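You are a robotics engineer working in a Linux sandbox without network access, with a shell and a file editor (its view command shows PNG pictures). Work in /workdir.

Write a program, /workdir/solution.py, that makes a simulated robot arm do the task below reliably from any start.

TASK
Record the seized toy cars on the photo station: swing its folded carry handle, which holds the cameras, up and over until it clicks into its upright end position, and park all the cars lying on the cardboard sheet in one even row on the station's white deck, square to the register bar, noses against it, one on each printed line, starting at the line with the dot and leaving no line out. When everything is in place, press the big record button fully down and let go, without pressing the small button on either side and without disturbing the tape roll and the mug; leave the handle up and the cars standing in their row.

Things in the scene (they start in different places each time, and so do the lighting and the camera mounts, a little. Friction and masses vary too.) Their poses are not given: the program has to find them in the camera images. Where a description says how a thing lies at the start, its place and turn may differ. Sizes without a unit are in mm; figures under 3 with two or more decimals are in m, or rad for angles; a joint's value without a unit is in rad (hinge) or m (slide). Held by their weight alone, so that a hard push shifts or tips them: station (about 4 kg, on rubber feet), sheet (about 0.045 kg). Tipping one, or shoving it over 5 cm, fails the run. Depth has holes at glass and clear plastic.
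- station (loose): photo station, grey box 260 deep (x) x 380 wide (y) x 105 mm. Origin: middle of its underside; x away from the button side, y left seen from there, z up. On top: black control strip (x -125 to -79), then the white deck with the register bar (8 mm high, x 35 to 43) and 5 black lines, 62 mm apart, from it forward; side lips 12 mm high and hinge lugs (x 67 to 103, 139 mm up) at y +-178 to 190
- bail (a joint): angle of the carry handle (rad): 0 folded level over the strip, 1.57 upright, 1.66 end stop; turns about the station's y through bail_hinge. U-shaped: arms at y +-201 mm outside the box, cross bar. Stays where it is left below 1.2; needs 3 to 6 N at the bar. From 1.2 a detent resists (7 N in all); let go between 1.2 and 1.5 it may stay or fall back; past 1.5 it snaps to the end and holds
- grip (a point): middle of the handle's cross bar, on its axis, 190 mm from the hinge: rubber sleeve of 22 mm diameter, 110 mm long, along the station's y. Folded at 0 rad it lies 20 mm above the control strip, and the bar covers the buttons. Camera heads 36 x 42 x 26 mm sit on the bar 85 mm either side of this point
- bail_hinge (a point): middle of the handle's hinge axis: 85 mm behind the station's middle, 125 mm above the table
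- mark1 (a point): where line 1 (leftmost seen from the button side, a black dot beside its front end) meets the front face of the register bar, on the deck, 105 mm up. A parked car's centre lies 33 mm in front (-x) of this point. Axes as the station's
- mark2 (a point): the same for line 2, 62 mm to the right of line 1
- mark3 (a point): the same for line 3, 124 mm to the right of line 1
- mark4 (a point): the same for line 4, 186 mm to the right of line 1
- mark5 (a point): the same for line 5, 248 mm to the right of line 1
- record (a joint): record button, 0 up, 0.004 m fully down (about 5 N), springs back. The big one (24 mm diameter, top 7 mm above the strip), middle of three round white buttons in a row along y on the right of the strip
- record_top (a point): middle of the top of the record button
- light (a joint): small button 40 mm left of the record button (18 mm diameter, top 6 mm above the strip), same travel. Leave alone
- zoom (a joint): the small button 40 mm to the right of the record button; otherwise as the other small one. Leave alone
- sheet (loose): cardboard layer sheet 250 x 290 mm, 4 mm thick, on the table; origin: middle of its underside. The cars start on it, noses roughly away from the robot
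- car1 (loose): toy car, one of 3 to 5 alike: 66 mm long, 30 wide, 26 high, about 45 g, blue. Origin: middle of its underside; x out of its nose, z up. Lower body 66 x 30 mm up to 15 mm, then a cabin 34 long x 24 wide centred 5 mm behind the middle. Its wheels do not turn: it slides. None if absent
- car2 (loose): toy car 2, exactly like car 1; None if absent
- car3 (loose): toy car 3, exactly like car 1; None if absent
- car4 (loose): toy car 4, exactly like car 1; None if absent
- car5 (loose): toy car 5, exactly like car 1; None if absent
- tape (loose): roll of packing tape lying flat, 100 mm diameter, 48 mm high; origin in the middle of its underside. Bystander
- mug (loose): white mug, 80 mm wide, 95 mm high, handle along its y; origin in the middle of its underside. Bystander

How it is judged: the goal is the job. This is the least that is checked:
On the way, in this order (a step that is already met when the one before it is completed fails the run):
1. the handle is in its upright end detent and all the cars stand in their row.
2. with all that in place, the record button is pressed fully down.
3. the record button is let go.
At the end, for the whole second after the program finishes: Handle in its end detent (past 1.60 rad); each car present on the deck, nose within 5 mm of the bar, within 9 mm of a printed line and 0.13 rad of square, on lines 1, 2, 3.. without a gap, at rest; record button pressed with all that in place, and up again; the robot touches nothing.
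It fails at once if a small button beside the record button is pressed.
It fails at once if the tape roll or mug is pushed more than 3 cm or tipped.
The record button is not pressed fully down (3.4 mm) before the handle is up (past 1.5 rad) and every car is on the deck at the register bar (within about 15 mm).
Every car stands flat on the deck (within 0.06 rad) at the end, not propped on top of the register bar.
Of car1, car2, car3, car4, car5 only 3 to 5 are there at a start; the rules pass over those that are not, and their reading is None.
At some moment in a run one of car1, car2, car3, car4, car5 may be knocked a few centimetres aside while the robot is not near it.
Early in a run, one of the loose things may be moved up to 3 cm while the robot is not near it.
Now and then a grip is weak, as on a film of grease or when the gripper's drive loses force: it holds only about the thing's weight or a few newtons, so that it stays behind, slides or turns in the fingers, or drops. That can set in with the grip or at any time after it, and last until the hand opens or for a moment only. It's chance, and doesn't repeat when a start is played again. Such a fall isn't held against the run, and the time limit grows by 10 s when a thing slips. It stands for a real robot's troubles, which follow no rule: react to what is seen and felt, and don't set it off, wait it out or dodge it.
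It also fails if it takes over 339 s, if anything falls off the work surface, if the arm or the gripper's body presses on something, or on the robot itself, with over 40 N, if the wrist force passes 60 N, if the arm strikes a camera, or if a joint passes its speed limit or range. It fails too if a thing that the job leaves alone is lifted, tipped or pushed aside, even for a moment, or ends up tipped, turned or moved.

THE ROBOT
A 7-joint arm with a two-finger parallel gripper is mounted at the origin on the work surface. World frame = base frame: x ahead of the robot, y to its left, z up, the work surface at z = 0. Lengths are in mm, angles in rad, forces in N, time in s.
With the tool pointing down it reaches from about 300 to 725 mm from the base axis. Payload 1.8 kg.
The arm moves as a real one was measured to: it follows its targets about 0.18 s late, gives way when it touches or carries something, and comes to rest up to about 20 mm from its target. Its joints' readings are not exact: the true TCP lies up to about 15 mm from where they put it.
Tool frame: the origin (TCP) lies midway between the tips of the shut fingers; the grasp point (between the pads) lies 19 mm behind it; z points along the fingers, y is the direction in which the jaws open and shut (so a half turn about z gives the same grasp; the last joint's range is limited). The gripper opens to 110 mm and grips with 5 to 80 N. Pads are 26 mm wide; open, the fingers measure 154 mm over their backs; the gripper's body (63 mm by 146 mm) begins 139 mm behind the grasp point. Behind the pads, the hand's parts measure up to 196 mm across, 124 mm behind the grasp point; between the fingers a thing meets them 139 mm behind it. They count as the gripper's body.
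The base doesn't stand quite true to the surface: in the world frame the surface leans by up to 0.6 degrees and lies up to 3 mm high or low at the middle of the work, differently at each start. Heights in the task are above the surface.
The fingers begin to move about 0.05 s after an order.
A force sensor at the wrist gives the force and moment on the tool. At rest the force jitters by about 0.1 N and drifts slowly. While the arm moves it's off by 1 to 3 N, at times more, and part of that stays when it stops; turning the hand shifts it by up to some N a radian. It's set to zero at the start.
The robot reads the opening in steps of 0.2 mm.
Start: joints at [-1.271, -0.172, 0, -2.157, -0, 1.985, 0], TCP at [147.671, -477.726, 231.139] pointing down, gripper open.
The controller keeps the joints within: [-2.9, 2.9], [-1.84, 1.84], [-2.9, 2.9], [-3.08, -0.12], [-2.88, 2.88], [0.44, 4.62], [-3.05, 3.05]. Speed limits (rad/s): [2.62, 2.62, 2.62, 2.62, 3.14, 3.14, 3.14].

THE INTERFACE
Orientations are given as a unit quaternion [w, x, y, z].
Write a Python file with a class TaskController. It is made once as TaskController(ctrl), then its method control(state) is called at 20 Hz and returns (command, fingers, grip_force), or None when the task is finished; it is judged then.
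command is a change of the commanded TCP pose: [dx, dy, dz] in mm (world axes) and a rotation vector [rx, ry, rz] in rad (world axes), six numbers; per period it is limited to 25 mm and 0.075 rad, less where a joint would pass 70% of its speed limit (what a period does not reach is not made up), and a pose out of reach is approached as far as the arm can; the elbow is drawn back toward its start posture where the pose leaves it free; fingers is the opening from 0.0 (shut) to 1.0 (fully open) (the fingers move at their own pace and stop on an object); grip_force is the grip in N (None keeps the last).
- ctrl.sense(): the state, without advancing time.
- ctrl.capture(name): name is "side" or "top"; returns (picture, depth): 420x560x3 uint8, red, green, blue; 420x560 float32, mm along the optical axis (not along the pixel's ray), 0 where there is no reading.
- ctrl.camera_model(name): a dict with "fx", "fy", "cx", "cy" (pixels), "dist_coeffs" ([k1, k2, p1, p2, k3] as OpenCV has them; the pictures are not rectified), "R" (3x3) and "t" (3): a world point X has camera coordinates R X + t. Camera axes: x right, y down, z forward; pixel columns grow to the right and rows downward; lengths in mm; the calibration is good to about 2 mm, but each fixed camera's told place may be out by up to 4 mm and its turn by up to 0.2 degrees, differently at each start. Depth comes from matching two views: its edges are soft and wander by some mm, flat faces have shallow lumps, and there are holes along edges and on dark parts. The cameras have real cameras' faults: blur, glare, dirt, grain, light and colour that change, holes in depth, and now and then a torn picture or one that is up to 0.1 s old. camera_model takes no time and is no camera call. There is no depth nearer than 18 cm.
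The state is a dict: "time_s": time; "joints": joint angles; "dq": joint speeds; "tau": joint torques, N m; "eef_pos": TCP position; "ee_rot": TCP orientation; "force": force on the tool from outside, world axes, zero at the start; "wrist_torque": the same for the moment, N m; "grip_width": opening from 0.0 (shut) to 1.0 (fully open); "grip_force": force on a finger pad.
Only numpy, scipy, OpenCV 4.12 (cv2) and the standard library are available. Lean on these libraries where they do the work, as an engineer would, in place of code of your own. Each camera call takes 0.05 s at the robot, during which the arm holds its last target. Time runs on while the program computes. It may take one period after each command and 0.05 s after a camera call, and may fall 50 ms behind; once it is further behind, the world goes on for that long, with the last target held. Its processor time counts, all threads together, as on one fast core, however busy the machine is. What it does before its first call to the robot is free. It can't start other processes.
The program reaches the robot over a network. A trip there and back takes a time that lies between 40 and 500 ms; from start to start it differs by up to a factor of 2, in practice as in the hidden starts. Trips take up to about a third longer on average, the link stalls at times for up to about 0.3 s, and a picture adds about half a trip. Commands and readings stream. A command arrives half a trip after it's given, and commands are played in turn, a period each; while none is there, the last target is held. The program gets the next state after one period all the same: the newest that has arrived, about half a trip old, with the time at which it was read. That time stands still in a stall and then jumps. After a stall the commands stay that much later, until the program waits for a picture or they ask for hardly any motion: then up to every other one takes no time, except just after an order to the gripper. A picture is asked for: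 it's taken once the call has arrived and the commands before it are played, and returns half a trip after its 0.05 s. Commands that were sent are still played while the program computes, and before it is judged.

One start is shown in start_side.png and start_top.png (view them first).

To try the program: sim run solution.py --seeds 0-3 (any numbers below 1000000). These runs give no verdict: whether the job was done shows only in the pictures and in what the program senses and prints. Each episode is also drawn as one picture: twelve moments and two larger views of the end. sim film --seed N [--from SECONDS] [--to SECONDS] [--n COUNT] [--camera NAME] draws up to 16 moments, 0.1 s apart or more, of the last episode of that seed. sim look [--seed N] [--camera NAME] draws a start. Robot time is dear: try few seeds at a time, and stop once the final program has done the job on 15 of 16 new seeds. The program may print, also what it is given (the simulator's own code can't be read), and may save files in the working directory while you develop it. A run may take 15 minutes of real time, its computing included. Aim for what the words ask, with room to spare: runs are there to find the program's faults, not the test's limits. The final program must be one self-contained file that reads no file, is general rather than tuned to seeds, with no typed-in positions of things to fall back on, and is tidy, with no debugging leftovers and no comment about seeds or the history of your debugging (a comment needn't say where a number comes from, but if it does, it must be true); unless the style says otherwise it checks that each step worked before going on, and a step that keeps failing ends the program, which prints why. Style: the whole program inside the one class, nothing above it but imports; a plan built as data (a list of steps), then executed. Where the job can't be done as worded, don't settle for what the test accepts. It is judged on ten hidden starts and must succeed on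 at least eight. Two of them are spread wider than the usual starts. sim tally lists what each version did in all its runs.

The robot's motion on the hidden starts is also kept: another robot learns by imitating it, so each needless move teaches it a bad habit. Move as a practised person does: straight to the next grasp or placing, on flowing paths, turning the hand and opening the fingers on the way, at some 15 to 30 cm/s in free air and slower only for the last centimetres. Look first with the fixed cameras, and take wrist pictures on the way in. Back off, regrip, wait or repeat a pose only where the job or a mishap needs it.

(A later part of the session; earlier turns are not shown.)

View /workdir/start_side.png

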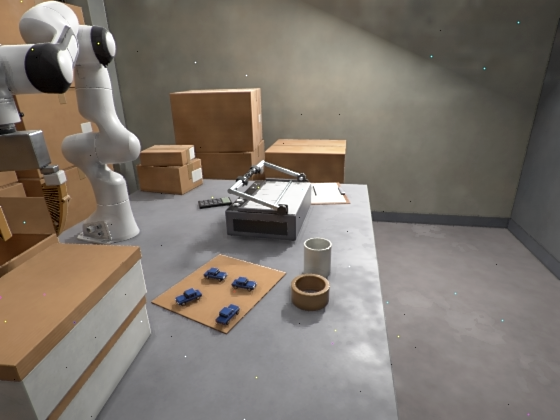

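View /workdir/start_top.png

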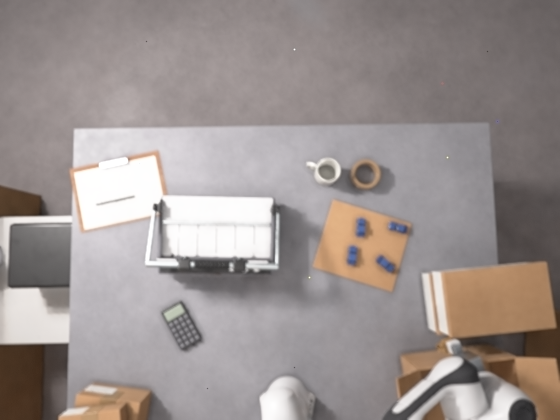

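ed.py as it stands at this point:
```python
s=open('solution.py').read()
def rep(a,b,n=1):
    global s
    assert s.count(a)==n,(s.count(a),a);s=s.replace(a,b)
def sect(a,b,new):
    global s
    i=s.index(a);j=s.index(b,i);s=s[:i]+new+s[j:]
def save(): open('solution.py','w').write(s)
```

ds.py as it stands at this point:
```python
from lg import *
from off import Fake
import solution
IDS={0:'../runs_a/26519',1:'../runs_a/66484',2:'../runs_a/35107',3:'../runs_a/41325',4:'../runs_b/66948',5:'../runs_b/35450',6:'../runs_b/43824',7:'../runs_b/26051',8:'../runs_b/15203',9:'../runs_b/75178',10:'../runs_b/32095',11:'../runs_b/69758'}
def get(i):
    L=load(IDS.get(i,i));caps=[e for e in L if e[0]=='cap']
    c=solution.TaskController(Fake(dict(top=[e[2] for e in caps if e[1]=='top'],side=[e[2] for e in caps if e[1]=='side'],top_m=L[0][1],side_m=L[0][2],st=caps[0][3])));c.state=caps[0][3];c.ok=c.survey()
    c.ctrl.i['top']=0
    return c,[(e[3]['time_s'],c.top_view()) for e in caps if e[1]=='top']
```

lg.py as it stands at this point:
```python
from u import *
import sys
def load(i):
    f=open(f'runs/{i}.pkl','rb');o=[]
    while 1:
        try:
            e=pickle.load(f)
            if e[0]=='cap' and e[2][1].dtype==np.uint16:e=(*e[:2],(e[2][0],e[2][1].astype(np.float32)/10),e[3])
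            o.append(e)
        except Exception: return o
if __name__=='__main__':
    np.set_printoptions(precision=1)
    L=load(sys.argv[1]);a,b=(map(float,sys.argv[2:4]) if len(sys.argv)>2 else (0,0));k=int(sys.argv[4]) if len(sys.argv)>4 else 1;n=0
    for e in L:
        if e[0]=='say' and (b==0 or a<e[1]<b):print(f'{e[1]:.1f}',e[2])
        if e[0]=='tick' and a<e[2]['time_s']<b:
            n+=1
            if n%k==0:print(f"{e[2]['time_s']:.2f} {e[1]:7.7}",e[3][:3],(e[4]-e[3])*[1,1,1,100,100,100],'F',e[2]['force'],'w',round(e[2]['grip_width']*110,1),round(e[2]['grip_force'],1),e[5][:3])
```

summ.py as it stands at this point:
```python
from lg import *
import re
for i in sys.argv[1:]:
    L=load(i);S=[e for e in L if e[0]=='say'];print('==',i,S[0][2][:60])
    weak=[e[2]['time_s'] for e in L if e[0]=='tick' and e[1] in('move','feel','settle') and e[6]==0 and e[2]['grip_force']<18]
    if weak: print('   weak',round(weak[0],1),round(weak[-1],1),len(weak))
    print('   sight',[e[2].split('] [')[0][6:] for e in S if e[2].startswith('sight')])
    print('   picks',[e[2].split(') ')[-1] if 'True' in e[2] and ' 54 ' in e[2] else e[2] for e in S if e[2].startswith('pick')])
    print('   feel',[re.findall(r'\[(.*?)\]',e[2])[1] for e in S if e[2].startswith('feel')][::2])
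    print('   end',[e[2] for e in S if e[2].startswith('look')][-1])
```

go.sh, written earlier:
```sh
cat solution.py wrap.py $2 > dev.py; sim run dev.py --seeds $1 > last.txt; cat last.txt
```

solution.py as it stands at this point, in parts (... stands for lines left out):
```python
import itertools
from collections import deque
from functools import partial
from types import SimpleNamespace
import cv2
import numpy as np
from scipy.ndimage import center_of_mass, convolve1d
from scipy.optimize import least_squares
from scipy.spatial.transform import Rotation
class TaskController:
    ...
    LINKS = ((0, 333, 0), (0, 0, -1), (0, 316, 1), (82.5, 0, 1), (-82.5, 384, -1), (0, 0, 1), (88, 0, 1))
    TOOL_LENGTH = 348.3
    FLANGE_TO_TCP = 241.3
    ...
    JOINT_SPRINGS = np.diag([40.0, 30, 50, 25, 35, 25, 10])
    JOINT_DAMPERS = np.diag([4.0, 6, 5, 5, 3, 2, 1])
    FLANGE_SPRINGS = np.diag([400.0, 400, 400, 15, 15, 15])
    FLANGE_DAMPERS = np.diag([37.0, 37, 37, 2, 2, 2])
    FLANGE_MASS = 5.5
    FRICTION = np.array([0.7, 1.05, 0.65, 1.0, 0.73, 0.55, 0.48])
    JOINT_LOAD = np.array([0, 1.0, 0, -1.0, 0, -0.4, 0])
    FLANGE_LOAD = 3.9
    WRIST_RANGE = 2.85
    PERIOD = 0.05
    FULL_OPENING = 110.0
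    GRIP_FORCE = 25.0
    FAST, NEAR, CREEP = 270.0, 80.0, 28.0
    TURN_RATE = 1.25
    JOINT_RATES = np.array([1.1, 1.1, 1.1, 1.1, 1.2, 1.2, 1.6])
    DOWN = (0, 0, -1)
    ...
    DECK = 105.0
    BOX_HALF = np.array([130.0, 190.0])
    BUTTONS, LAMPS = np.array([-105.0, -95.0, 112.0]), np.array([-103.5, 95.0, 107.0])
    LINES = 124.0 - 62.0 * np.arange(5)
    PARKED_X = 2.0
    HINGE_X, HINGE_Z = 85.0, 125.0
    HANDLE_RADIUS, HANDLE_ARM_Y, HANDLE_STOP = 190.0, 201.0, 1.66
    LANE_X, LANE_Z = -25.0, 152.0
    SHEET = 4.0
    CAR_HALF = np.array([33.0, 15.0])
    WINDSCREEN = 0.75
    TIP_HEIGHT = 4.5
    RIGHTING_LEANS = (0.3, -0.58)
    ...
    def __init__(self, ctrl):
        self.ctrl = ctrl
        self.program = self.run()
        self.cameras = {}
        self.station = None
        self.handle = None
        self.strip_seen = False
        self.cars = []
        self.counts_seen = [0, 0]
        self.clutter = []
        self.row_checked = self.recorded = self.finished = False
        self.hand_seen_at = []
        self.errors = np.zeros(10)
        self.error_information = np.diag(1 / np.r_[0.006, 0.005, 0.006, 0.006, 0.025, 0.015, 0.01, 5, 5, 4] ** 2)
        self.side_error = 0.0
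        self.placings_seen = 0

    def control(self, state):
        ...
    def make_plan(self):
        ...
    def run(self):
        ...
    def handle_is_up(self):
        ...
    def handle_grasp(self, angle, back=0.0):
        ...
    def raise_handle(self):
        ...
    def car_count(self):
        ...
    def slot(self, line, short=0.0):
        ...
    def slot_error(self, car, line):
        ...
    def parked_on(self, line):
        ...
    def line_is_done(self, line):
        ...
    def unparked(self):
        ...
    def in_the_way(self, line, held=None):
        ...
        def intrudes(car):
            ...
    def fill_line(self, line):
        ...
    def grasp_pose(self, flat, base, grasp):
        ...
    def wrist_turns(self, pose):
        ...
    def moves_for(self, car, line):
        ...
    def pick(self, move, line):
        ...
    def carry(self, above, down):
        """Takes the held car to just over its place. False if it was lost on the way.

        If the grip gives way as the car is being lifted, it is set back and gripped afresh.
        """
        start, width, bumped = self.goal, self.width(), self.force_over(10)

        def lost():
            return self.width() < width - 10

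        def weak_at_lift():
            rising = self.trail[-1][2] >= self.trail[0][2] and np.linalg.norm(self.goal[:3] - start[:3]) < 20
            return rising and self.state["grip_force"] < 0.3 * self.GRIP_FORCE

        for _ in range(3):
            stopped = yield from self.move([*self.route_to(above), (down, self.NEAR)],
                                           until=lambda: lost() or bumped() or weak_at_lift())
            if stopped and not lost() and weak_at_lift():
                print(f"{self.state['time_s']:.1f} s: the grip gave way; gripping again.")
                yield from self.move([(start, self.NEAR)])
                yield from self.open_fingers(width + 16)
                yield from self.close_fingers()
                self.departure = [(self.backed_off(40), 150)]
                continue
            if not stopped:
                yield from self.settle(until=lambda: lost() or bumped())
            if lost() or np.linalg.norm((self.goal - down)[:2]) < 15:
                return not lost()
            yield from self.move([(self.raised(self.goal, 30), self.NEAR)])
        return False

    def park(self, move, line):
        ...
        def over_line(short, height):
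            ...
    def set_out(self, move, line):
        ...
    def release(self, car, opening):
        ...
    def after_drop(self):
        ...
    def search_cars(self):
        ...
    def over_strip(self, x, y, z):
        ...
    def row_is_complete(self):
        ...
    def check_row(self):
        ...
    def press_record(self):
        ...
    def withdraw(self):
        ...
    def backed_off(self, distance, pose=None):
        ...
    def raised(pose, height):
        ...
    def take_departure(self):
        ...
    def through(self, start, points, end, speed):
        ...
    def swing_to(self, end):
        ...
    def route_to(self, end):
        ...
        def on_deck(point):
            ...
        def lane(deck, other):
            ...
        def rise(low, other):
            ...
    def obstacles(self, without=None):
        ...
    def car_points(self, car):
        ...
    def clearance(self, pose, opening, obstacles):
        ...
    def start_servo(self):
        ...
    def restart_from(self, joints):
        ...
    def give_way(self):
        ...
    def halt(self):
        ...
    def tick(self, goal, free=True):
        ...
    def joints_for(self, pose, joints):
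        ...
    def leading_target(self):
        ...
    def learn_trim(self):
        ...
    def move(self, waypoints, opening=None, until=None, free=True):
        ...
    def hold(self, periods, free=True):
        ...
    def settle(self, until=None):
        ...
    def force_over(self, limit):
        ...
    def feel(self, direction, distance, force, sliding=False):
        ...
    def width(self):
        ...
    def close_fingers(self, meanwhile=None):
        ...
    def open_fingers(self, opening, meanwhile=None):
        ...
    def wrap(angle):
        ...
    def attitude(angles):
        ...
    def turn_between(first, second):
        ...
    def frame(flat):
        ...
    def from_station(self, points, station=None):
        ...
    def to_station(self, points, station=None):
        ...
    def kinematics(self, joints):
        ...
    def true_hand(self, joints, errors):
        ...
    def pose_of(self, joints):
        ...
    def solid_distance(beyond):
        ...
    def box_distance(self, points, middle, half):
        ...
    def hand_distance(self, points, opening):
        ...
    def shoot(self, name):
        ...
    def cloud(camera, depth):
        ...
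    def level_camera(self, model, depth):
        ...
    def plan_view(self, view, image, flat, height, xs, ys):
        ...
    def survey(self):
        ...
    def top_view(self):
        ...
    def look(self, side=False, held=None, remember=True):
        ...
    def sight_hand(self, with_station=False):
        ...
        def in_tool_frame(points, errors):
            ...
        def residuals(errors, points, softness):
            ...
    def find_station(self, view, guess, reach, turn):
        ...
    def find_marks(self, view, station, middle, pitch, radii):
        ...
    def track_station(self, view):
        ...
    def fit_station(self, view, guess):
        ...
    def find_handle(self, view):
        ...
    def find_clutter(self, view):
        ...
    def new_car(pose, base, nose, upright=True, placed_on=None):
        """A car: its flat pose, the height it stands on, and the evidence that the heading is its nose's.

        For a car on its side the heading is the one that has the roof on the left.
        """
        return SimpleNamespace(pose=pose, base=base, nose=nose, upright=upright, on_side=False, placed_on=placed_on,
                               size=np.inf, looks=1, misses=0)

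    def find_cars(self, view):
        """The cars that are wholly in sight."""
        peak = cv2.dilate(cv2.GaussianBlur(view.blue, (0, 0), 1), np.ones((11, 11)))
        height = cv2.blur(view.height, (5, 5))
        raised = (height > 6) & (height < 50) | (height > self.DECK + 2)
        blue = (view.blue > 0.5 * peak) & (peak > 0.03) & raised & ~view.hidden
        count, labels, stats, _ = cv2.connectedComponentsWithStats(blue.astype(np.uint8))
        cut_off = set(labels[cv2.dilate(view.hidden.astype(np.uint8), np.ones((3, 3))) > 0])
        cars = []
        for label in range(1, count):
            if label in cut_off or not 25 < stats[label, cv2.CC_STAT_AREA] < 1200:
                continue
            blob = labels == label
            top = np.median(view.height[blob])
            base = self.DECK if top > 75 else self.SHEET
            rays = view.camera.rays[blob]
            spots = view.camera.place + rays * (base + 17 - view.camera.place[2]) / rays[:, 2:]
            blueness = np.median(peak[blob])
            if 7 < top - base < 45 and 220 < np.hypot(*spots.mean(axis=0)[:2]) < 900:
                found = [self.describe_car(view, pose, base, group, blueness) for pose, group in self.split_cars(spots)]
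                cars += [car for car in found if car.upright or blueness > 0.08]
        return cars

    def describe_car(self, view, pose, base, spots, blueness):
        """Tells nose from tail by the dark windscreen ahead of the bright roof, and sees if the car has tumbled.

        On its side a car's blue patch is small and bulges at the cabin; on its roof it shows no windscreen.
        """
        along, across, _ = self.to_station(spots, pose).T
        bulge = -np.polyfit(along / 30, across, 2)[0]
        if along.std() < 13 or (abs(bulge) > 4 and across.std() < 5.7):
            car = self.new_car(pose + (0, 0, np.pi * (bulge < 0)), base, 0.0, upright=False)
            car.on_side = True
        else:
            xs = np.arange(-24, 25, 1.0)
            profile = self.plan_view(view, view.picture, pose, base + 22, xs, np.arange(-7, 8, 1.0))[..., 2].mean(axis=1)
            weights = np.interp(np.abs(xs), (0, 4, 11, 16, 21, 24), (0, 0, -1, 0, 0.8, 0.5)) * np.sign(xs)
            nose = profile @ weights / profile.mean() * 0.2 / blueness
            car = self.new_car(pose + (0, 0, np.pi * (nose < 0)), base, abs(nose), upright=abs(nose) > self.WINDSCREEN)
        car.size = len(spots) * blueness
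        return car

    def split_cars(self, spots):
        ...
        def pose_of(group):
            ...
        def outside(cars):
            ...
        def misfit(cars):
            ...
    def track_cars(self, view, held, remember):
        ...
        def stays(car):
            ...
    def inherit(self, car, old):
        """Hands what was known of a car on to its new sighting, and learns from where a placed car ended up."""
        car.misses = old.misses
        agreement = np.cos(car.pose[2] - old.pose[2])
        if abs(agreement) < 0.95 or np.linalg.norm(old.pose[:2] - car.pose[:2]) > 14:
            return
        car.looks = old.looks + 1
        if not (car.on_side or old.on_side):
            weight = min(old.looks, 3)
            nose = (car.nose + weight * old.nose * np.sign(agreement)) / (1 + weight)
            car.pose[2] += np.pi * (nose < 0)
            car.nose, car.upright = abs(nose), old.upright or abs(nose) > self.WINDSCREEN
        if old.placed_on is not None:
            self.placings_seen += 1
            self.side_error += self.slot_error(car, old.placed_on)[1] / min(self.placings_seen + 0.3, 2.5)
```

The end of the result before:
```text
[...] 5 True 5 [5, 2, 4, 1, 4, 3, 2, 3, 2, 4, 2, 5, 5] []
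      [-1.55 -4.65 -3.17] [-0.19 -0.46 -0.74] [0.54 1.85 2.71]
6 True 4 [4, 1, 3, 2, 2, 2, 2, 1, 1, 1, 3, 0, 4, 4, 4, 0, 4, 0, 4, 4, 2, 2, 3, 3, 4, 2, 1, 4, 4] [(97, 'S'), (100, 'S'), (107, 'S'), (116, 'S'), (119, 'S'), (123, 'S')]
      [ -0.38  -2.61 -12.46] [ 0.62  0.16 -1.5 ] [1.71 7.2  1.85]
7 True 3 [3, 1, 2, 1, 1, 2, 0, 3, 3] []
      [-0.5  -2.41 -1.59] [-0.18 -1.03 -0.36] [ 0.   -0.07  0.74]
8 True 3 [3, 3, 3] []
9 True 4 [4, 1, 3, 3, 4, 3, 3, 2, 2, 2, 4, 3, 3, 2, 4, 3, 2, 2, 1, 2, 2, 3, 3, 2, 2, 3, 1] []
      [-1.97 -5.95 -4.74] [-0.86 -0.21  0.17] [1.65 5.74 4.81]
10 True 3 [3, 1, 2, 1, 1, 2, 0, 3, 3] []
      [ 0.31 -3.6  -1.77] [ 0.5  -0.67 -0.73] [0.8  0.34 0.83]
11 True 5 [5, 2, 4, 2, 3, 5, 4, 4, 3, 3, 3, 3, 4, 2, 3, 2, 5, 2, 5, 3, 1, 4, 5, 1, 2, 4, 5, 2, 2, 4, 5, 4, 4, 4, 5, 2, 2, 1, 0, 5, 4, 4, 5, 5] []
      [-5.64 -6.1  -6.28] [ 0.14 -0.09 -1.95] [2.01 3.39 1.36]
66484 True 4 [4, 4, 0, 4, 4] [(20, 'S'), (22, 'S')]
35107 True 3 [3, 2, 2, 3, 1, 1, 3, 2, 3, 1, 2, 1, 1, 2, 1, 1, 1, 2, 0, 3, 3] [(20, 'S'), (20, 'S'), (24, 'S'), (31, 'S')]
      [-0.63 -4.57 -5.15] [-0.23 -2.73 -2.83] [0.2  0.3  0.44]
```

```bash
cd /workdir && cat > e3.py <<'E'
from ed import *
rep('''        for _ in range(3):
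            stopped = yield from self.move([*self.route_to(above), (down, self.NEAR)],
                                           until=lambda: lost() or bumped() or weak_at_lift())
            if stopped and not lost() and weak_at_lift():''','''        for regrip in (True, True, False, False):
            stopped = yield from self.move([*self.route_to(above), (down, self.NEAR)],
                                           until=lambda: lost() or bumped() or (regrip and weak_at_lift()))
            if stopped and regrip and weak_at_lift() and not lost():''')
rep('''                return not lost()
            yield from self.move([(self.raised(self.goal, 30), self.NEAR)])
        return False
''','''                break
            yield from self.move([(self.raised(self.goal, 30), self.NEAR)])
        return not lost()
''')
rep("self.side_error = 0.0","self.side_error = -1.5")
save()
E
python3 e3.py; cat > st3.py <<'E'
from ds import *
c,vs=get(11)
for t,v in vs[1:]:
    if t>8:c.handle=1.6;c.track_station(v)
    o=[]
    for x in c.find_cars(v):
        if x.base>50:
            l=int(np.argmin(abs(c.LINES-c.to_station([*x.pose[:2],0])[1])));o.append(f'L{l+1}{np.round(c.slot_error(x,l)*[1,1,100],1)} n{x.nose:.1f} s{x.size:.0f}')
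    print(round(t),*sorted(o))
E
python3 st3.py | tail -26
```

```text
77 L1[-0.   3.4 -4.2] n1.9 s9 L2[ 0.9 -3.  -1.9] n2.0 s11 L3[ 0.2  1.6 -2. ] n1.8 s14 L4[ 0.8  1.7 -3. ] n1.5 s16
80 L2[-2.4 -4.4 -1.7] n1.9 s7 L3[-1.1  0.5 -3.4] n1.7 s10 L4[-0.4  0.8 -3. ] n1.6 s14
85 L2[-0.6 -5.1 -0.1] n1.9 s5
88 L2[ 0.6 -5.2  0.5] n1.5 s7 L3[-0.3  0.1  0. ] n1.4 s10 L4[-0.2  0.2 -1. ] n1.4 s12 L5[ 0.1 -0.4  0.8] n1.3 s15
88 L1[-0.1  3.2 -3.4] n1.9 s8 L2[ 0.9 -3.3 -2.2] n2.0 s11 L3[ 0.1  1.5 -1.5] n1.7 s14 L4[ 0.7  1.4 -2.8] n1.5 s17 L5[ 1.2  0.8 -3. ] n1.6 s18
91 L2[-1.6 -4.6 -3.2] n2.1 s6
94 L2[-0.3 -5.2 -0.1] n1.9 s5 L3[-0.5 -0.2 -3.4] n1.6 s8
96 L2[ 0.8 -5.3 -0. ] n1.4 s7 L3[-0.4  0.2 -0.8] n1.4 s10 L4[-0.1  0.3 -1.5] n1.4 s12 L5[ 0.9 -3.2 -2.1] n1.3 s15
96 L1[ 0.   3.1 -3.6] n2.0 s8 L2[ 0.7 -3.4 -3. ] n1.9 s11 L3[-0.2  1.5 -4.1] n1.7 s14 L4[ 0.9  1.5 -3.1] n1.5 s16 L5[ 1.6 -2.4 -3.3] n1.5 s18
99 L1[ 0.9  3.  -1.5] n1.8 s7 L2[ 1.3 -3.7 -1.8] n1.7 s10
102 L1[ 0.   3.4 -2.8] n2.1 s8 L2[ 0.8 -3.3 -1.4] n2.0 s11
104 L2[ 1.1 -5.1 -0.8] n1.4 s6 L3[0.4 0.3 0.3] n1.4 s9 L4[ 0.6  0.5 -1.3] n1.3 s12 L5[ 0.9 -3.5 -0.2] n1.3 s15
104 L1[-5.   2.2 -5.7] n1.3 s5 L2[-1.5 -3.9 -3.1] n2.1 s8 L3[-1.1  1.  -4.1] n1.7 s12 L4[-0.3  1.2 -3.8] n1.7 s15 L5[ 0.9 -3.1 -0.9] n1.7 s18
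106 L2[ 0.5 -5.5 -0.8] n1.4 s5 L3[-0.6 -0.2  0.3] n1.4 s8 L4[-0.2  0.1 -2.1] n1.3 s11 L5[-0.  -4.  -0.8] n1.3 s14
107 L2[-1.7 -4.8 -2.1] n1.9 s7 L3[-1.5  0.3 -3.5] n1.7 s10 L4[-0.4  0.5 -2.7] n1.5 s13 L5[ 0.4 -3.4 -1.9] n1.5 s16
109 L2[ 0.4 -5.3 -0.5] n1.3 s5 L3[-0.1 -0.   1. ] n1.3 s9 L4[ 0.2  0.1 -1.2] n1.2 s11 L5[ 0.1 -3.7 -0.3] n1.3 s14
110 L1[ 0.2  3.1 -3.8] n1.8 s9 L2[ 0.8 -3.3 -2.1] n1.8 s11 L3[ 0.   1.4 -1.6] n1.6 s14 L4[ 1.   1.6 -3.4] n1.3 s16 L5[ 1.4 -2.9  0.1] n1.4 s19
114 L4[ 1.9  0.8 -6.3] n1.3 s10 L5[ 0.5 -3.4 -2.5] n2.0 s15
117 L4[ 0.8  0.6 -4.8] n0.9 s9 L5[ 0.3 -3.5 -3.7] n2.1 s13
119 L1[0.9 2.4 0.8] n1.4 s5
123
125 L1[1.  2.5 0.7] n1.3 s5 L2[ 0.7 -5.7 -0. ] n1.6 s8 L3[0.2 0.5 1.4] n1.4 s11 L4[ 1.5 -3.7  0.5] n1.0 s14 L5[ 0.6 -3.5  0.6] n1.3 s16
125 L2[-1.  -6.1 -4.3] n2.2 s7 L3[-1.2  0.8 -4.4] n1.8 s11 L4[-0.  -3.7 -2.6] n1.5 s14 L5[ 0.2 -2.8 -3.7] n1.6 s17
128 L2[ 0.4 -5.7  0.3] n1.5 s6 L3[-0.2  0.2  1.3] n1.3 s10 L4[ 0.8 -4.1  0.6] n1.2 s12 L5[ 0.  -3.7 -0.6] n1.3 s15
128 L1[-2.3  2.7 -1.8] n1.8 s5 L2[-1.7 -5.4 -3.2] n2.2 s9 L3[-0.7  1.4 -2.9] n1.7 s12 L4[ 0.8 -3.  -0.6] n1.6 s16 L5[ 0.6 -2.6 -2.9] n1.8 s19
131 L1[-4.   2.7 -3.6] n1.7 s5 L2[-1.5 -5.5 -2.4] n2.3 s8 L3[-0.5  1.4 -2.3] n1.8 s12 L4[ 0.7 -3.  -0.6] n1.6 s15 L5[ 0.6 -2.6 -2.8] n1.8 s18
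```

```bash
cd /workdir && cat > e4.py <<'E'
from ed import *
rep('''            self.side_error += self.slot_error(car, old.placed_on)[1] / min(self.placings_seen + 0.3, 2.5)''','''            self.side_error += self.slot_error(car, old.placed_on)[1] / min(self.placings_seen + 0.3, 2.5)
        if car.faint and np.linalg.norm(old.pose[:2] - car.pose[:2]) < 8:
            car.pose[:2] = (car.pose[:2] + 2 * old.pose[:2]) / 3''')
rep("size=np.inf, looks=1, misses=0)","size=np.inf, faint=False, looks=1, misses=0)")
rep("        car.size = len(spots) * blueness\n","        car.size, car.faint = len(spots) * blueness, blueness < 0.08\n")
rep("if car.upright or blueness > 0.08]","if car.upright or not car.faint]")
save()
E
python3 e4.py; sh go.sh 8-9; sh go.sh 11-14
```

```text
seed 8: ran (47.62 s, 0.17 s of it while the program computed)
  peaks (forces smoothed over 0.04 s; joint_speed as a share of its limit): {'wrist_N': 14.2, 'joint_speed': 0.51}
  printed:
    ID 15203
    Done: handle up, 3 cars parked, record pressed.
seed 9: ran (77.75 s, 0.78 s of it while the program computed)
  peaks (forces smoothed over 0.04 s; joint_speed as a share of its limit): {'wrist_N': 14.49, 'joint_speed': 0.45}
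  printed:
    ID 75178
    47.9 s, park a car on line 4: a car had to be set down for another grip.
    55.1 s, park a car on line 1: a car had to be set down for another grip.
    Done: handle up, 4 cars parked, record pressed.
seed 8 drawn, picture: /workdir/pics/film_31_8.png
seed 9 drawn, picture: /workdir/pics/film_31_9.png
2 run
seed 11: ran (65.09 s, 0.23 s of it while the program computed)
  peaks (forces smoothed over 0.04 s; joint_speed as a share of its limit): {'wrist_N': 15.41, 'joint_speed': 0.52}
  printed:
    ID 69758
    Done: handle up, 5 cars parked, record pressed.
seed 12: ran (64.8 s, 0.53 s of it while the program computed)
  peaks (forces smoothed over 0.04 s; joint_speed as a share of its limit): {'wrist_N': 15.16, 'joint_speed': 0.39}
  printed:
    ID 30604
    Done: handle up, 5 cars parked, record pressed.
seed 13: ran (81.44 s, 0.56 s of it while the program computed)
  peaks (forces smoothed over 0.04 s; joint_speed as a share of its limit): {'wrist_N': 14.56, 'joint_speed': 0.51}
  printed:
    ID 78599
    47.9 s, withdraw: the row was disturbed.
    55.7 s, park a car on line 2: a car had to be set down for another grip.
    Done: handle up, 3 cars parked, record pressed.
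seed 14: ran (72.78 s, 0.68 s of it while the program computed)
  peaks (forces smoothed over 0.04 s; joint_speed as a share of its limit): {'wrist_N': 14.02, 'joint_speed': 0.52}
  printed:
    ID 14347
    58.9 s, park a car on line 1: a car had to be set down for another grip.
    Done: handle up, 5 cars parked, record pressed.
seed 11 drawn, picture: /workdir/pics/film_35_11.png
seed 12 drawn, picture: /workdir/pics/film_35_12.png
seed 13 drawn, picture: /workdir/pics/film_35_13.png
seed 14 drawn, picture: /workdir/pics/film_35_14.png
4 run
```

```bash
cd /workdir && python3 lg.py 78599 | cut -c1-200 | awk '$1>36'; python3 lg.py 75178 | cut -c1-200 | awk '$1>36';  python3 lg.py 14347 | cut -c1-230 | awk '$1>44'; python3 summ.py 15203 69758 30604
```

View /workdir/pics/film_35_13.png

```text
40.2 feel [ 1.  -0.1  0. ] True [  2.4   2.  107.9] [-2.2  0.5  0. ] 27.4
40.4 feel [ 0  0 -1] True [  2.6   2.2 106.2] [-4.4  0.   1.3] 27.4
41.0 look [606.2 196.2  -5.7] 1.64 True bias -2.7 L3[-0.  0.  0.]n1.5 L2[-0.6 -0.1 -0.1]n1.3 L1[-0.2 -1.8  0. ]n1.7
43.2 look [606.2 196.2  -5.7] 1.62 True bias -2.4 L3[0.3 0.6 0.5]n1.7 L2[ 0.5  0.3 -2.7]n1.5 L1[ 0.2 -1.8  1.4]n1.7
45.5 feel [ 0  0 -1] True [-103.3  -91.1  106.9] [-1.5 -0.2  7.9] 6.0
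47.6 look [606.2 196.2  -5.7] 1.63 True bias -2.4 L2[  1.4 -24.5  -1.3]n2.4 L2[ 0.7 10.5 -8.1]n1.7 L1[ 0.6 -2.2  1.7]n1.8
47.9 look [606.2 196.2  -5.7] 1.62 True bias -2.4 L2[  0.3 -24.6   0.8]n2.2 L2[ 0.1  9.4 -4.4]n1.6 L1[-0.2 -1.6 -0.2]n1.9
47.9 pick [612.5 269.1 113.6  83.8 -17.1   0. ] (1.5707963267948966, -0.3, 0) 88 False 1.6
51.0 look [606.2 196.2  -5.7] 1.62 True bias -2.4 L2[ 0.1  9.4 -4.4]n1.6 L2[  0.3 -24.6   0.8]n2.2 L1[-0.2 -1.6 -0.2]n1.9
51.0 closed 67.9 25.044793856723118 [-1.1  0.9 -2.4  0.6  0.2 -0.1] [-2.4 -2.1  3.9]
55.2 feel [ 0  0 -1] True [ -10.7 -496.4   13.4] [-0.5 -0.5  3.3] 62.2
55.7 look [606.2 196.   -5.9] 1.62 True bias -2.4 [ 570.  -302.2    0. ]n1.6 L3[-0.7 18.7 -4.9]n1.7 L1[-0.2 -0.5 -1.1]n1.9
55.7 pick [608.7 214.6 109.5  -6.2   0.    0. ] (0, 0, 0) 54 True 20.0
59.8 look [606.2 196.   -5.9] 1.62 True bias -2.4 L3[-0.7 18.7 -4.9]n1.7 [ 565.8 -296.1    1.5]n1.8 L1[-0.2 -0.5 -1.1]n1.9
59.8 closed 27.1 24.996453020721674 [ 0.6 -1.2 -1.   0.  -0.6 -0.3] [-0.6 -0.6  3.2]
62.3 feel [ 1.  -0.1  0. ] True [  4.2  62.8 109. ] [-3.1 -0.2  0.7] 27.1
62.4 feel [ 0  0 -1] True [  4.2  62.8 109. ] [-4.1 -0.3  1.6] 27.1
62.9 look [605.7 195.9  -5.9] 1.62 True bias -2.4 L2[0.5 0.2 0. ]n1.7 [ 566.  -296.2    2.8]n1.8 L1[ 0.2 -0.3 -1.1]n1.9
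62.9 pick [ 566.  -296.2    8.5    2.8    0.     0. ] (0, 0, 0) 54 True 22.8
67.6 look [606.2 196.   -5.9] 1.62 True bias -2.5 [ 566.  -296.2    2.8]n1.8 L2[ 0.1 -0.2  0.3]n1.6 L1[-0.5 -1.8 -0.9]n1.9
67.6 closed 27.4 25.989384295571654 [ 0.8 -5.2 -3.4 -0.2 -0.5 -0.2] [-0.7  0.1  5.9]
72.8 feel [ 1.  -0.1  0. ] True [ -1.8   2.1 106.3] [-4.4  0.3  0.7] 27.4
73.1 feel [ 0  0 -1] True [ -1.8   2.1 106.1] [-6.9 -0.5  3.7] 27.4
73.6 look [606.2 196.   -5.9] 1.62 True bias -2.5 L3[-0. -0.  0.]n1.8 L2[ 0.1 -0.2  0.3]n1.6 L1[-0.5 -1.8 -0.9]n1.9
75.8 look [606.2 196.   -5.9] 1.63 True bias -2.3 L3[ 1.1  0.4 -3. ]n1.7 L2[-0.6 -0.7 -1.4]n1.7 L1[-0.5 -1.1  5.1]n1.9
78.0 feel [ 0  0 -1] True [-102.2  -91.9  107. ] [-1.4 -0.2  7.3] 6.0
80.0 look [606.2 196.   -5.9] 1.62 True bias -2.3 L3[0.6 0.7 2.6]n1.7 L1[ 0.4 -1.5  4.9]n2.0 L2[-0.4 -0.6 -1.5]n1.8
38.9 feel [1.  0.1 0. ] True [  2.6   0.5 109.5] [-4.5  0.3  1.9] 27.6
38.9 feel [ 0  0 -1] True [  2.6   0.5 109.5] [-4.5  0.3  1.9] 27.6
39.4 look [512.  238.5   6.3] 1.61 True bias -0.8 L3[ 0. -0.  0.]n1.8 [ 488.5 -284.7  135.7]n1.4 L2[-0.9  1.2  2.8]n1.8 L1[-1.6 -0.1 -0.6]n1.8
39.4 pick [ 488.5 -284.7    8.5   45.4    0.     0. ] (-1.5707963267948966, 0, 0) 88 False 32.2
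43.4 look [512.  238.5   6.3] 1.61 True bias -0.2 [ 488.5 -284.7  135.7]n1.4 L1[-41.4  37.7   3.6]n1.5 L3[ 0.1  1.5 -0.7]n1.7 L2[-0.5  0.7  1.2]n1.8
43.4 closed 63.5 25.000711753964424 [-1.4  1.5 -0.3  0.  -0.3  0.1] [-1.2  0.7  3.4]
47.4 feel [ 0  0 -1] True [  50.4 -446.2    8.6] [-1.9  0.2  7.4] 63.5
47.9 look [512.2 238.4   6. ] 1.61 True bias -0.2 [ 590.  -204.2    0. ]n1.4 L1[-43.1  37.1   2.2]n1.7 L3[ 0.   1.1 -0.2]n1.7 L2[-0.1  1.4  1.1]n1.8
47.9 pick [461.4 396.7 109.5 -84.8   0.    0. ] (-1.5707963267948966, 0, 0) 88 False 2.7
52.5 look [512.5 238.    6. ] 1.61 True bias -0.2 L1[-43.3  37.5   2.2]n1.7 L3[-1.   1.9  1.5]n1.7 L2[-0.9  1.5  0.9]n2.0 [ 590.5 -201.7  359.4]n1.4
52.5 closed 63.5 24.979089665575884 [ 0.2 -1.5 -0.4  0.  -0.3  0.3] [-0.6 -0.9  2.6]
54.7 feel [ 0  0 -1] True [-22.4 123.1 109.1] [-2.2 -1.   6.9] 63.5
55.1 look [512.4 237.6   6. ] 1.61 True bias -0.2 L1[-23.9   0.4   0. ]n1.7 L3[-1.7  2.4 -0.4]n1.8 [ 590.  -202.     1.7]n1.4 L2[1.3 2.3 0.1]n1.8
55.1 pick [483.  360.5 109.5   3.4   0.    0. ] (0, 0, 0) 46 True 8.9
58.5 look [512.6 237.9   6. ] 1.61 True bias -0.2 L1[-24.2   0.1   0. ]n1.7 L3[-0.9  1.8  2.5]n1.8 [ 591.4 -201.8    0.8]n1.4 L2[1.  2.  0.1]n1.8
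58.5 closed 27.6 24.999852776527405 [ 0.5  1.  -0.   0.2 -0.3  0.5] [-0.4  0.4  0.4]
60.7 feel [1.  0.1 0. ] True [ -0.1 124.2 110. ] [-4.3 -0.7  2. ] 27.6
60.7 feel [ 0  0 -1] True [ -0.1 124.2 110. ] [-4.3 -0.7  2. ] 27.6
61.2 look [512.6 237.7   6. ] 1.61 True bias -0.2 L1[0.1 0.2 0. ]n1.7 L3[-0.6  2.3  0.3]n1.9 [ 589.7 -202.3    0.6]n1.5 L2[1.1 2.2 0.1]n1.8
61.2 pick [ 589.7 -202.3    8.5    0.6    0.     0. ] (0, 0, 0) 54 True 48.2
65.5 look [512.1 238.2   6. ] 1.61 True bias -0.3 [ 589.7 -202.3    0.6]n1.5 L2[-0.2  1.3  0.7]n1.8 L3[-0.4  1.5  1.1]n1.9 L1[-1.2 -0.4 -0. ]n1.8
65.5 closed 27.6 24.9981527030468 [-1.5  1.6 -0.1 -0.1 -0.   0.4] [-0.9  0.6  2.8]
69.3 feel [1.  0.1 0. ] True [  0.  -60.6 109.4] [-3.3 -0.3  0. ] 26.6
69.4 feel [ 0  0 -1] True [  0.  -60.6 109.3] [-4.4  0.   0.9] 26.6
69.9 look [512.1 238.2   6. ] 1.61 True bias -0.3 L4[0. 0. 0.]n1.5 L1[-1.7 -0.   0.9]n1.8 L2[-0.2  1.3  0.7]n1.8 L3[-0.4  1.5  1.1]n1.9
72.0 look [512.1 238.2   6. ] 1.6 True bias 0.5 L4[0.2 2.  0.8]n1.5 L3[-0.2  1.3  0.3]n1.9 L2[0.2 1.4 3.1]n1.8 L1[-2.3  0.1 -0. ]n1.8
74.2 feel [ 0  0 -1] True [-104.6  -94.6  104.5] [-2.7 -0.5  7.8] 6.0
76.4 look [512.1 238.2   6. ] 1.61 True bias 0.5 L2[-0.2  1.4  2.1]n1.8 L4[-0.6  1.3  3.1]n1.6 L3[-0.7  1.2 -2. ]n1.9 L1[-1.1  0.1  1.6]n1.8
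44.6 feel [1.  0.1 0. ] True [  5.5 -61.8 110. ] [-3.9 -0.3  1.5] 26.9
44.6 feel [ 0  0 -1] True [  5.5 -61.8 110. ] [-3.9 -0.3  1.5] 26.9
45.0 look [566.1 193.9   8.6] 1.61 True bias 0.1 L4[-0.  0.  0.]n1.7 [ 533.6 -333.2  109.7]n1.9 L1[ 0.3  1.  -1. ]n1.9 L2[-0.1 -0.4  0.2]n1.9 L3[1.3 1.2 0.8]n1.7
45.0 pick [ 533.6 -333.2    8.5  109.2    0.     0. ] (0, 0, 0) 54 True 19.7
48.8 look [566.5 194.    8.7] 1.61 True bias 0.6 [ 533.6 -333.2  109.7]n1.9 L1[-27.1  34.6   0.6]n2.0 L4[ 0.8  1.3 -1.6]n1.7 L3[0.6 0.9 2.2]n1.8 L2[-0.1 -0.4  0.5]n1.9
48.8 closed 27.1 24.999159760773182 [-1.9  0.8 -0.3  0.2 -0.1  0.4] [-0.1  0.   0.9]
52.7 feel [1.  0.1 0. ] True [   5.1 -124.5  109.3] [-3.9 -0.3  1.7] 27.1
52.7 feel [ 0  0 -1] True [   5.1 -124.5  109.3] [-3.9 -0.3  1.7] 27.1
53.1 look [566.5 194.    8.7] 1.61 True bias 0.6 L5[-0.  0.  0.]n1.9 L1[-27.3  34.4   3.3]n2.0 L2[-0.8 -0.1  1.7]n2.0 L4[ 0.8  1.3 -1.6]n1.7 L3[0.6 0.9 2.2]n1.8
53.1 pick [527.6 349.6 109.5 -82.7   0.    0. ] (-1.5707963267948966, 0, 0) 88 False 4.8
56.3 look [565.8 193.8   8.7] 1.61 True bias 1.2 L1[-26.7  34.6   3.3]n2.0 L5[ 1.4  1.4 -1.8]n2.0 L3[ 1.6  1.  -1.3]n1.8 L4[1.4 1.3 0.2]n1.9 L2[1.2 0.1 2.9]n2.1
56.3 closed 63.0 24.95335477637127 [ 0.4 -1.4 -0.5 -0.1 -0.5  0.2] [-0.  -0.2  0.8]
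58.5 feel [ 0  0 -1] True [-22.6 123.5 108.8] [-2.  -0.7  6.1] 63.0
58.9 look [566.6 193.6   8.7] 1.61 True bias 1.2 L1[-24.7   0.2   0. ]n2.0 L5[ 0.6  1.6 -0.9]n2.0 L4[0.7 1.6 0.2]n1.9 L3[0.5 1.4 0.6]n1.8 L2[ 1.3  0.7 -0.3]n1.8
58.9 pick [533.2 315.4 109.5   4.9   0.    0. ] (0, 0, 0) 54 True 6.4
62.0 look [566.9 193.8   8.7] 1.61 True bias 1.2 L1[-25.   0.   0.]n2.0 L5[ 0.4  1.5 -0.2]n2.0 L3[0.2 0.8 0.2]n1.9 L4[ 0.5  1.3 -0.7]n1.9 L2[ 1.   0.5 -0.3]n1.8
62.0 closed 27.1 24.997210800647736 [ 0.3  1.3 -0.2  0.2 -0.2  0.6] [-0.1 -0.   0.4]
64.4 feel [1.  0.1 0. ] True [  2.2 122.7 109.9] [-3.5 -0.9  0.6] 27.1
64.4 feel [ 0  0 -1] True [  2.2 122.7 109.9] [-3.5 -0.9  0.6] 27.1
64.8 look [566.6 193.5   8.7] 1.61 True bias 1.2 L1[0.3 0.3 0. ]n2.0 L5[ 0.7  1.8 -0.2]n2.0 L4[0.7 1.7 0.2]n1.9 L3[ 0.8  1.1 -0.9]n1.9 L2[ 1.4  0.8 -0.3]n1.8
67.2 look [566.6 193.5   8.7] 1.61 True bias 0.8 L5[ 0.7  1.8 -1.7]n2.0 L4[ 0.9  1.  -0.8]n1.9 L3[0.9 1.  1.9]n1.8 L2[ 0.1 -0.1 -0.7]n1.8 L1[-1.8 -0.9 -0.6]n1.9
69.4 feel [ 0  0 -1] True [-104.   -95.7  107. ] [-1.5 -1.   7.6] 6.0
71.4 look [566.6 193.5   8.7] 1.61 True bias 0.8 L5[ 0.8  1.7 -1. ]n2.1 L4[ 0.9  1.2 -0.9]n1.9 L3[0.9 1.  0.3]n1.8 L2[-0.9 -0.1  1.3]n1.9 L1[-1.1 -0.9  0.3]n1.9
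== 15203 survey [599.4 147.1   7. ] 0.3211953026773938 lag 6 [ 549.4 
   weak 16.5 34.3 3
   sight ['[-9.5  6.5 -0.9 -0.7  2.3 -1.4', '[ 1.2  0.2  0.7  0.6 -0.2 -0.2']
   picks ['54 True 30.3', '54 True 37.7', '54 True 89.6']
   feel [' -1.  124.5 111.2', '  8.4  65.3 114.2', '  2.8   2.  108.8', '-104.6  -92.4  106.9']
   end look [600.9 149.2   6.5] 1.62 True bias -2.3 L1[-0.3 -2.8 -0.6]n1.9 L2[ 0.2  1.2 -1.3]n1.9 L3[-0.6  0.9 -1.7]n1.9
== 69758 survey [520.3 246.6 -11. ] 0.0946093496005623 lag 6 [ 504.1 
   weak 16.9 52.5 5
   sight ['[-15.9  -0.5  -2.    0.3  -0.3  -1.7', '[ 2.1  3.3 -0.3  0.   0.7 -0.1']
   picks ['54 True 47.1', '54 True 27.3', '54 True 20.0', '54 True 70.5', '54 True 15.6']
   feel [' -1.7 124.5 110.3', '  3.4  62.1 111.5', ' -2.5  -3.1 111.8', '  2.3 -64.3 110.1', '   4.1 -125.7  109.2', '-105.1  -96.6  106.4']
   end look [523.5 250.9 -11.4] 1.62 True bias 2.7 L5[ 0.6  1.7 -1.6]n1.6 L4[1.1 0.9 1.3]n1.6 L3[ 0.4 -0.3  0.8]n1.6 L2[-1.5  2.8 -2.6]n1.9 L1[-1.2  2.  -0.6]n1.5
== 30604 survey [541.9 286.3  -7. ] 0.1913402966588463 lag 5 [ 460.9 
   weak 16.1 51.3 5
   sight ['[-7.2  7.8 -5.4  0.   1.  -1.4', '[-1.3  2.1 -1.4  0.4  0.9  0.1']
   picks ['54 True 19.5', '54 True 31.5', '54 True 14.8', '54 True 18.1', '54 True 17.3']
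   feel ['  0.9 124.4 109.5', ' -0.5  61.6 109.7', '  3.1  -0.7 109.4', '  0.7 -62.1 109.2', '   7.  -122.4  109.7', '-104.5  -95.5  108.4']
   end look [543.5 288.6  -7.8] 1.62 True bias 0.8 L1[-1.3  0.7  2.9]n2.0 L4[-0.5  0.6 -0.4]n2.3 L2[-0.4 -0.3  1.2]n2.5 L5[-0.3  2.7  3.2]n2.1 L3[-0.  -0.1 -1.5]n2.4
```

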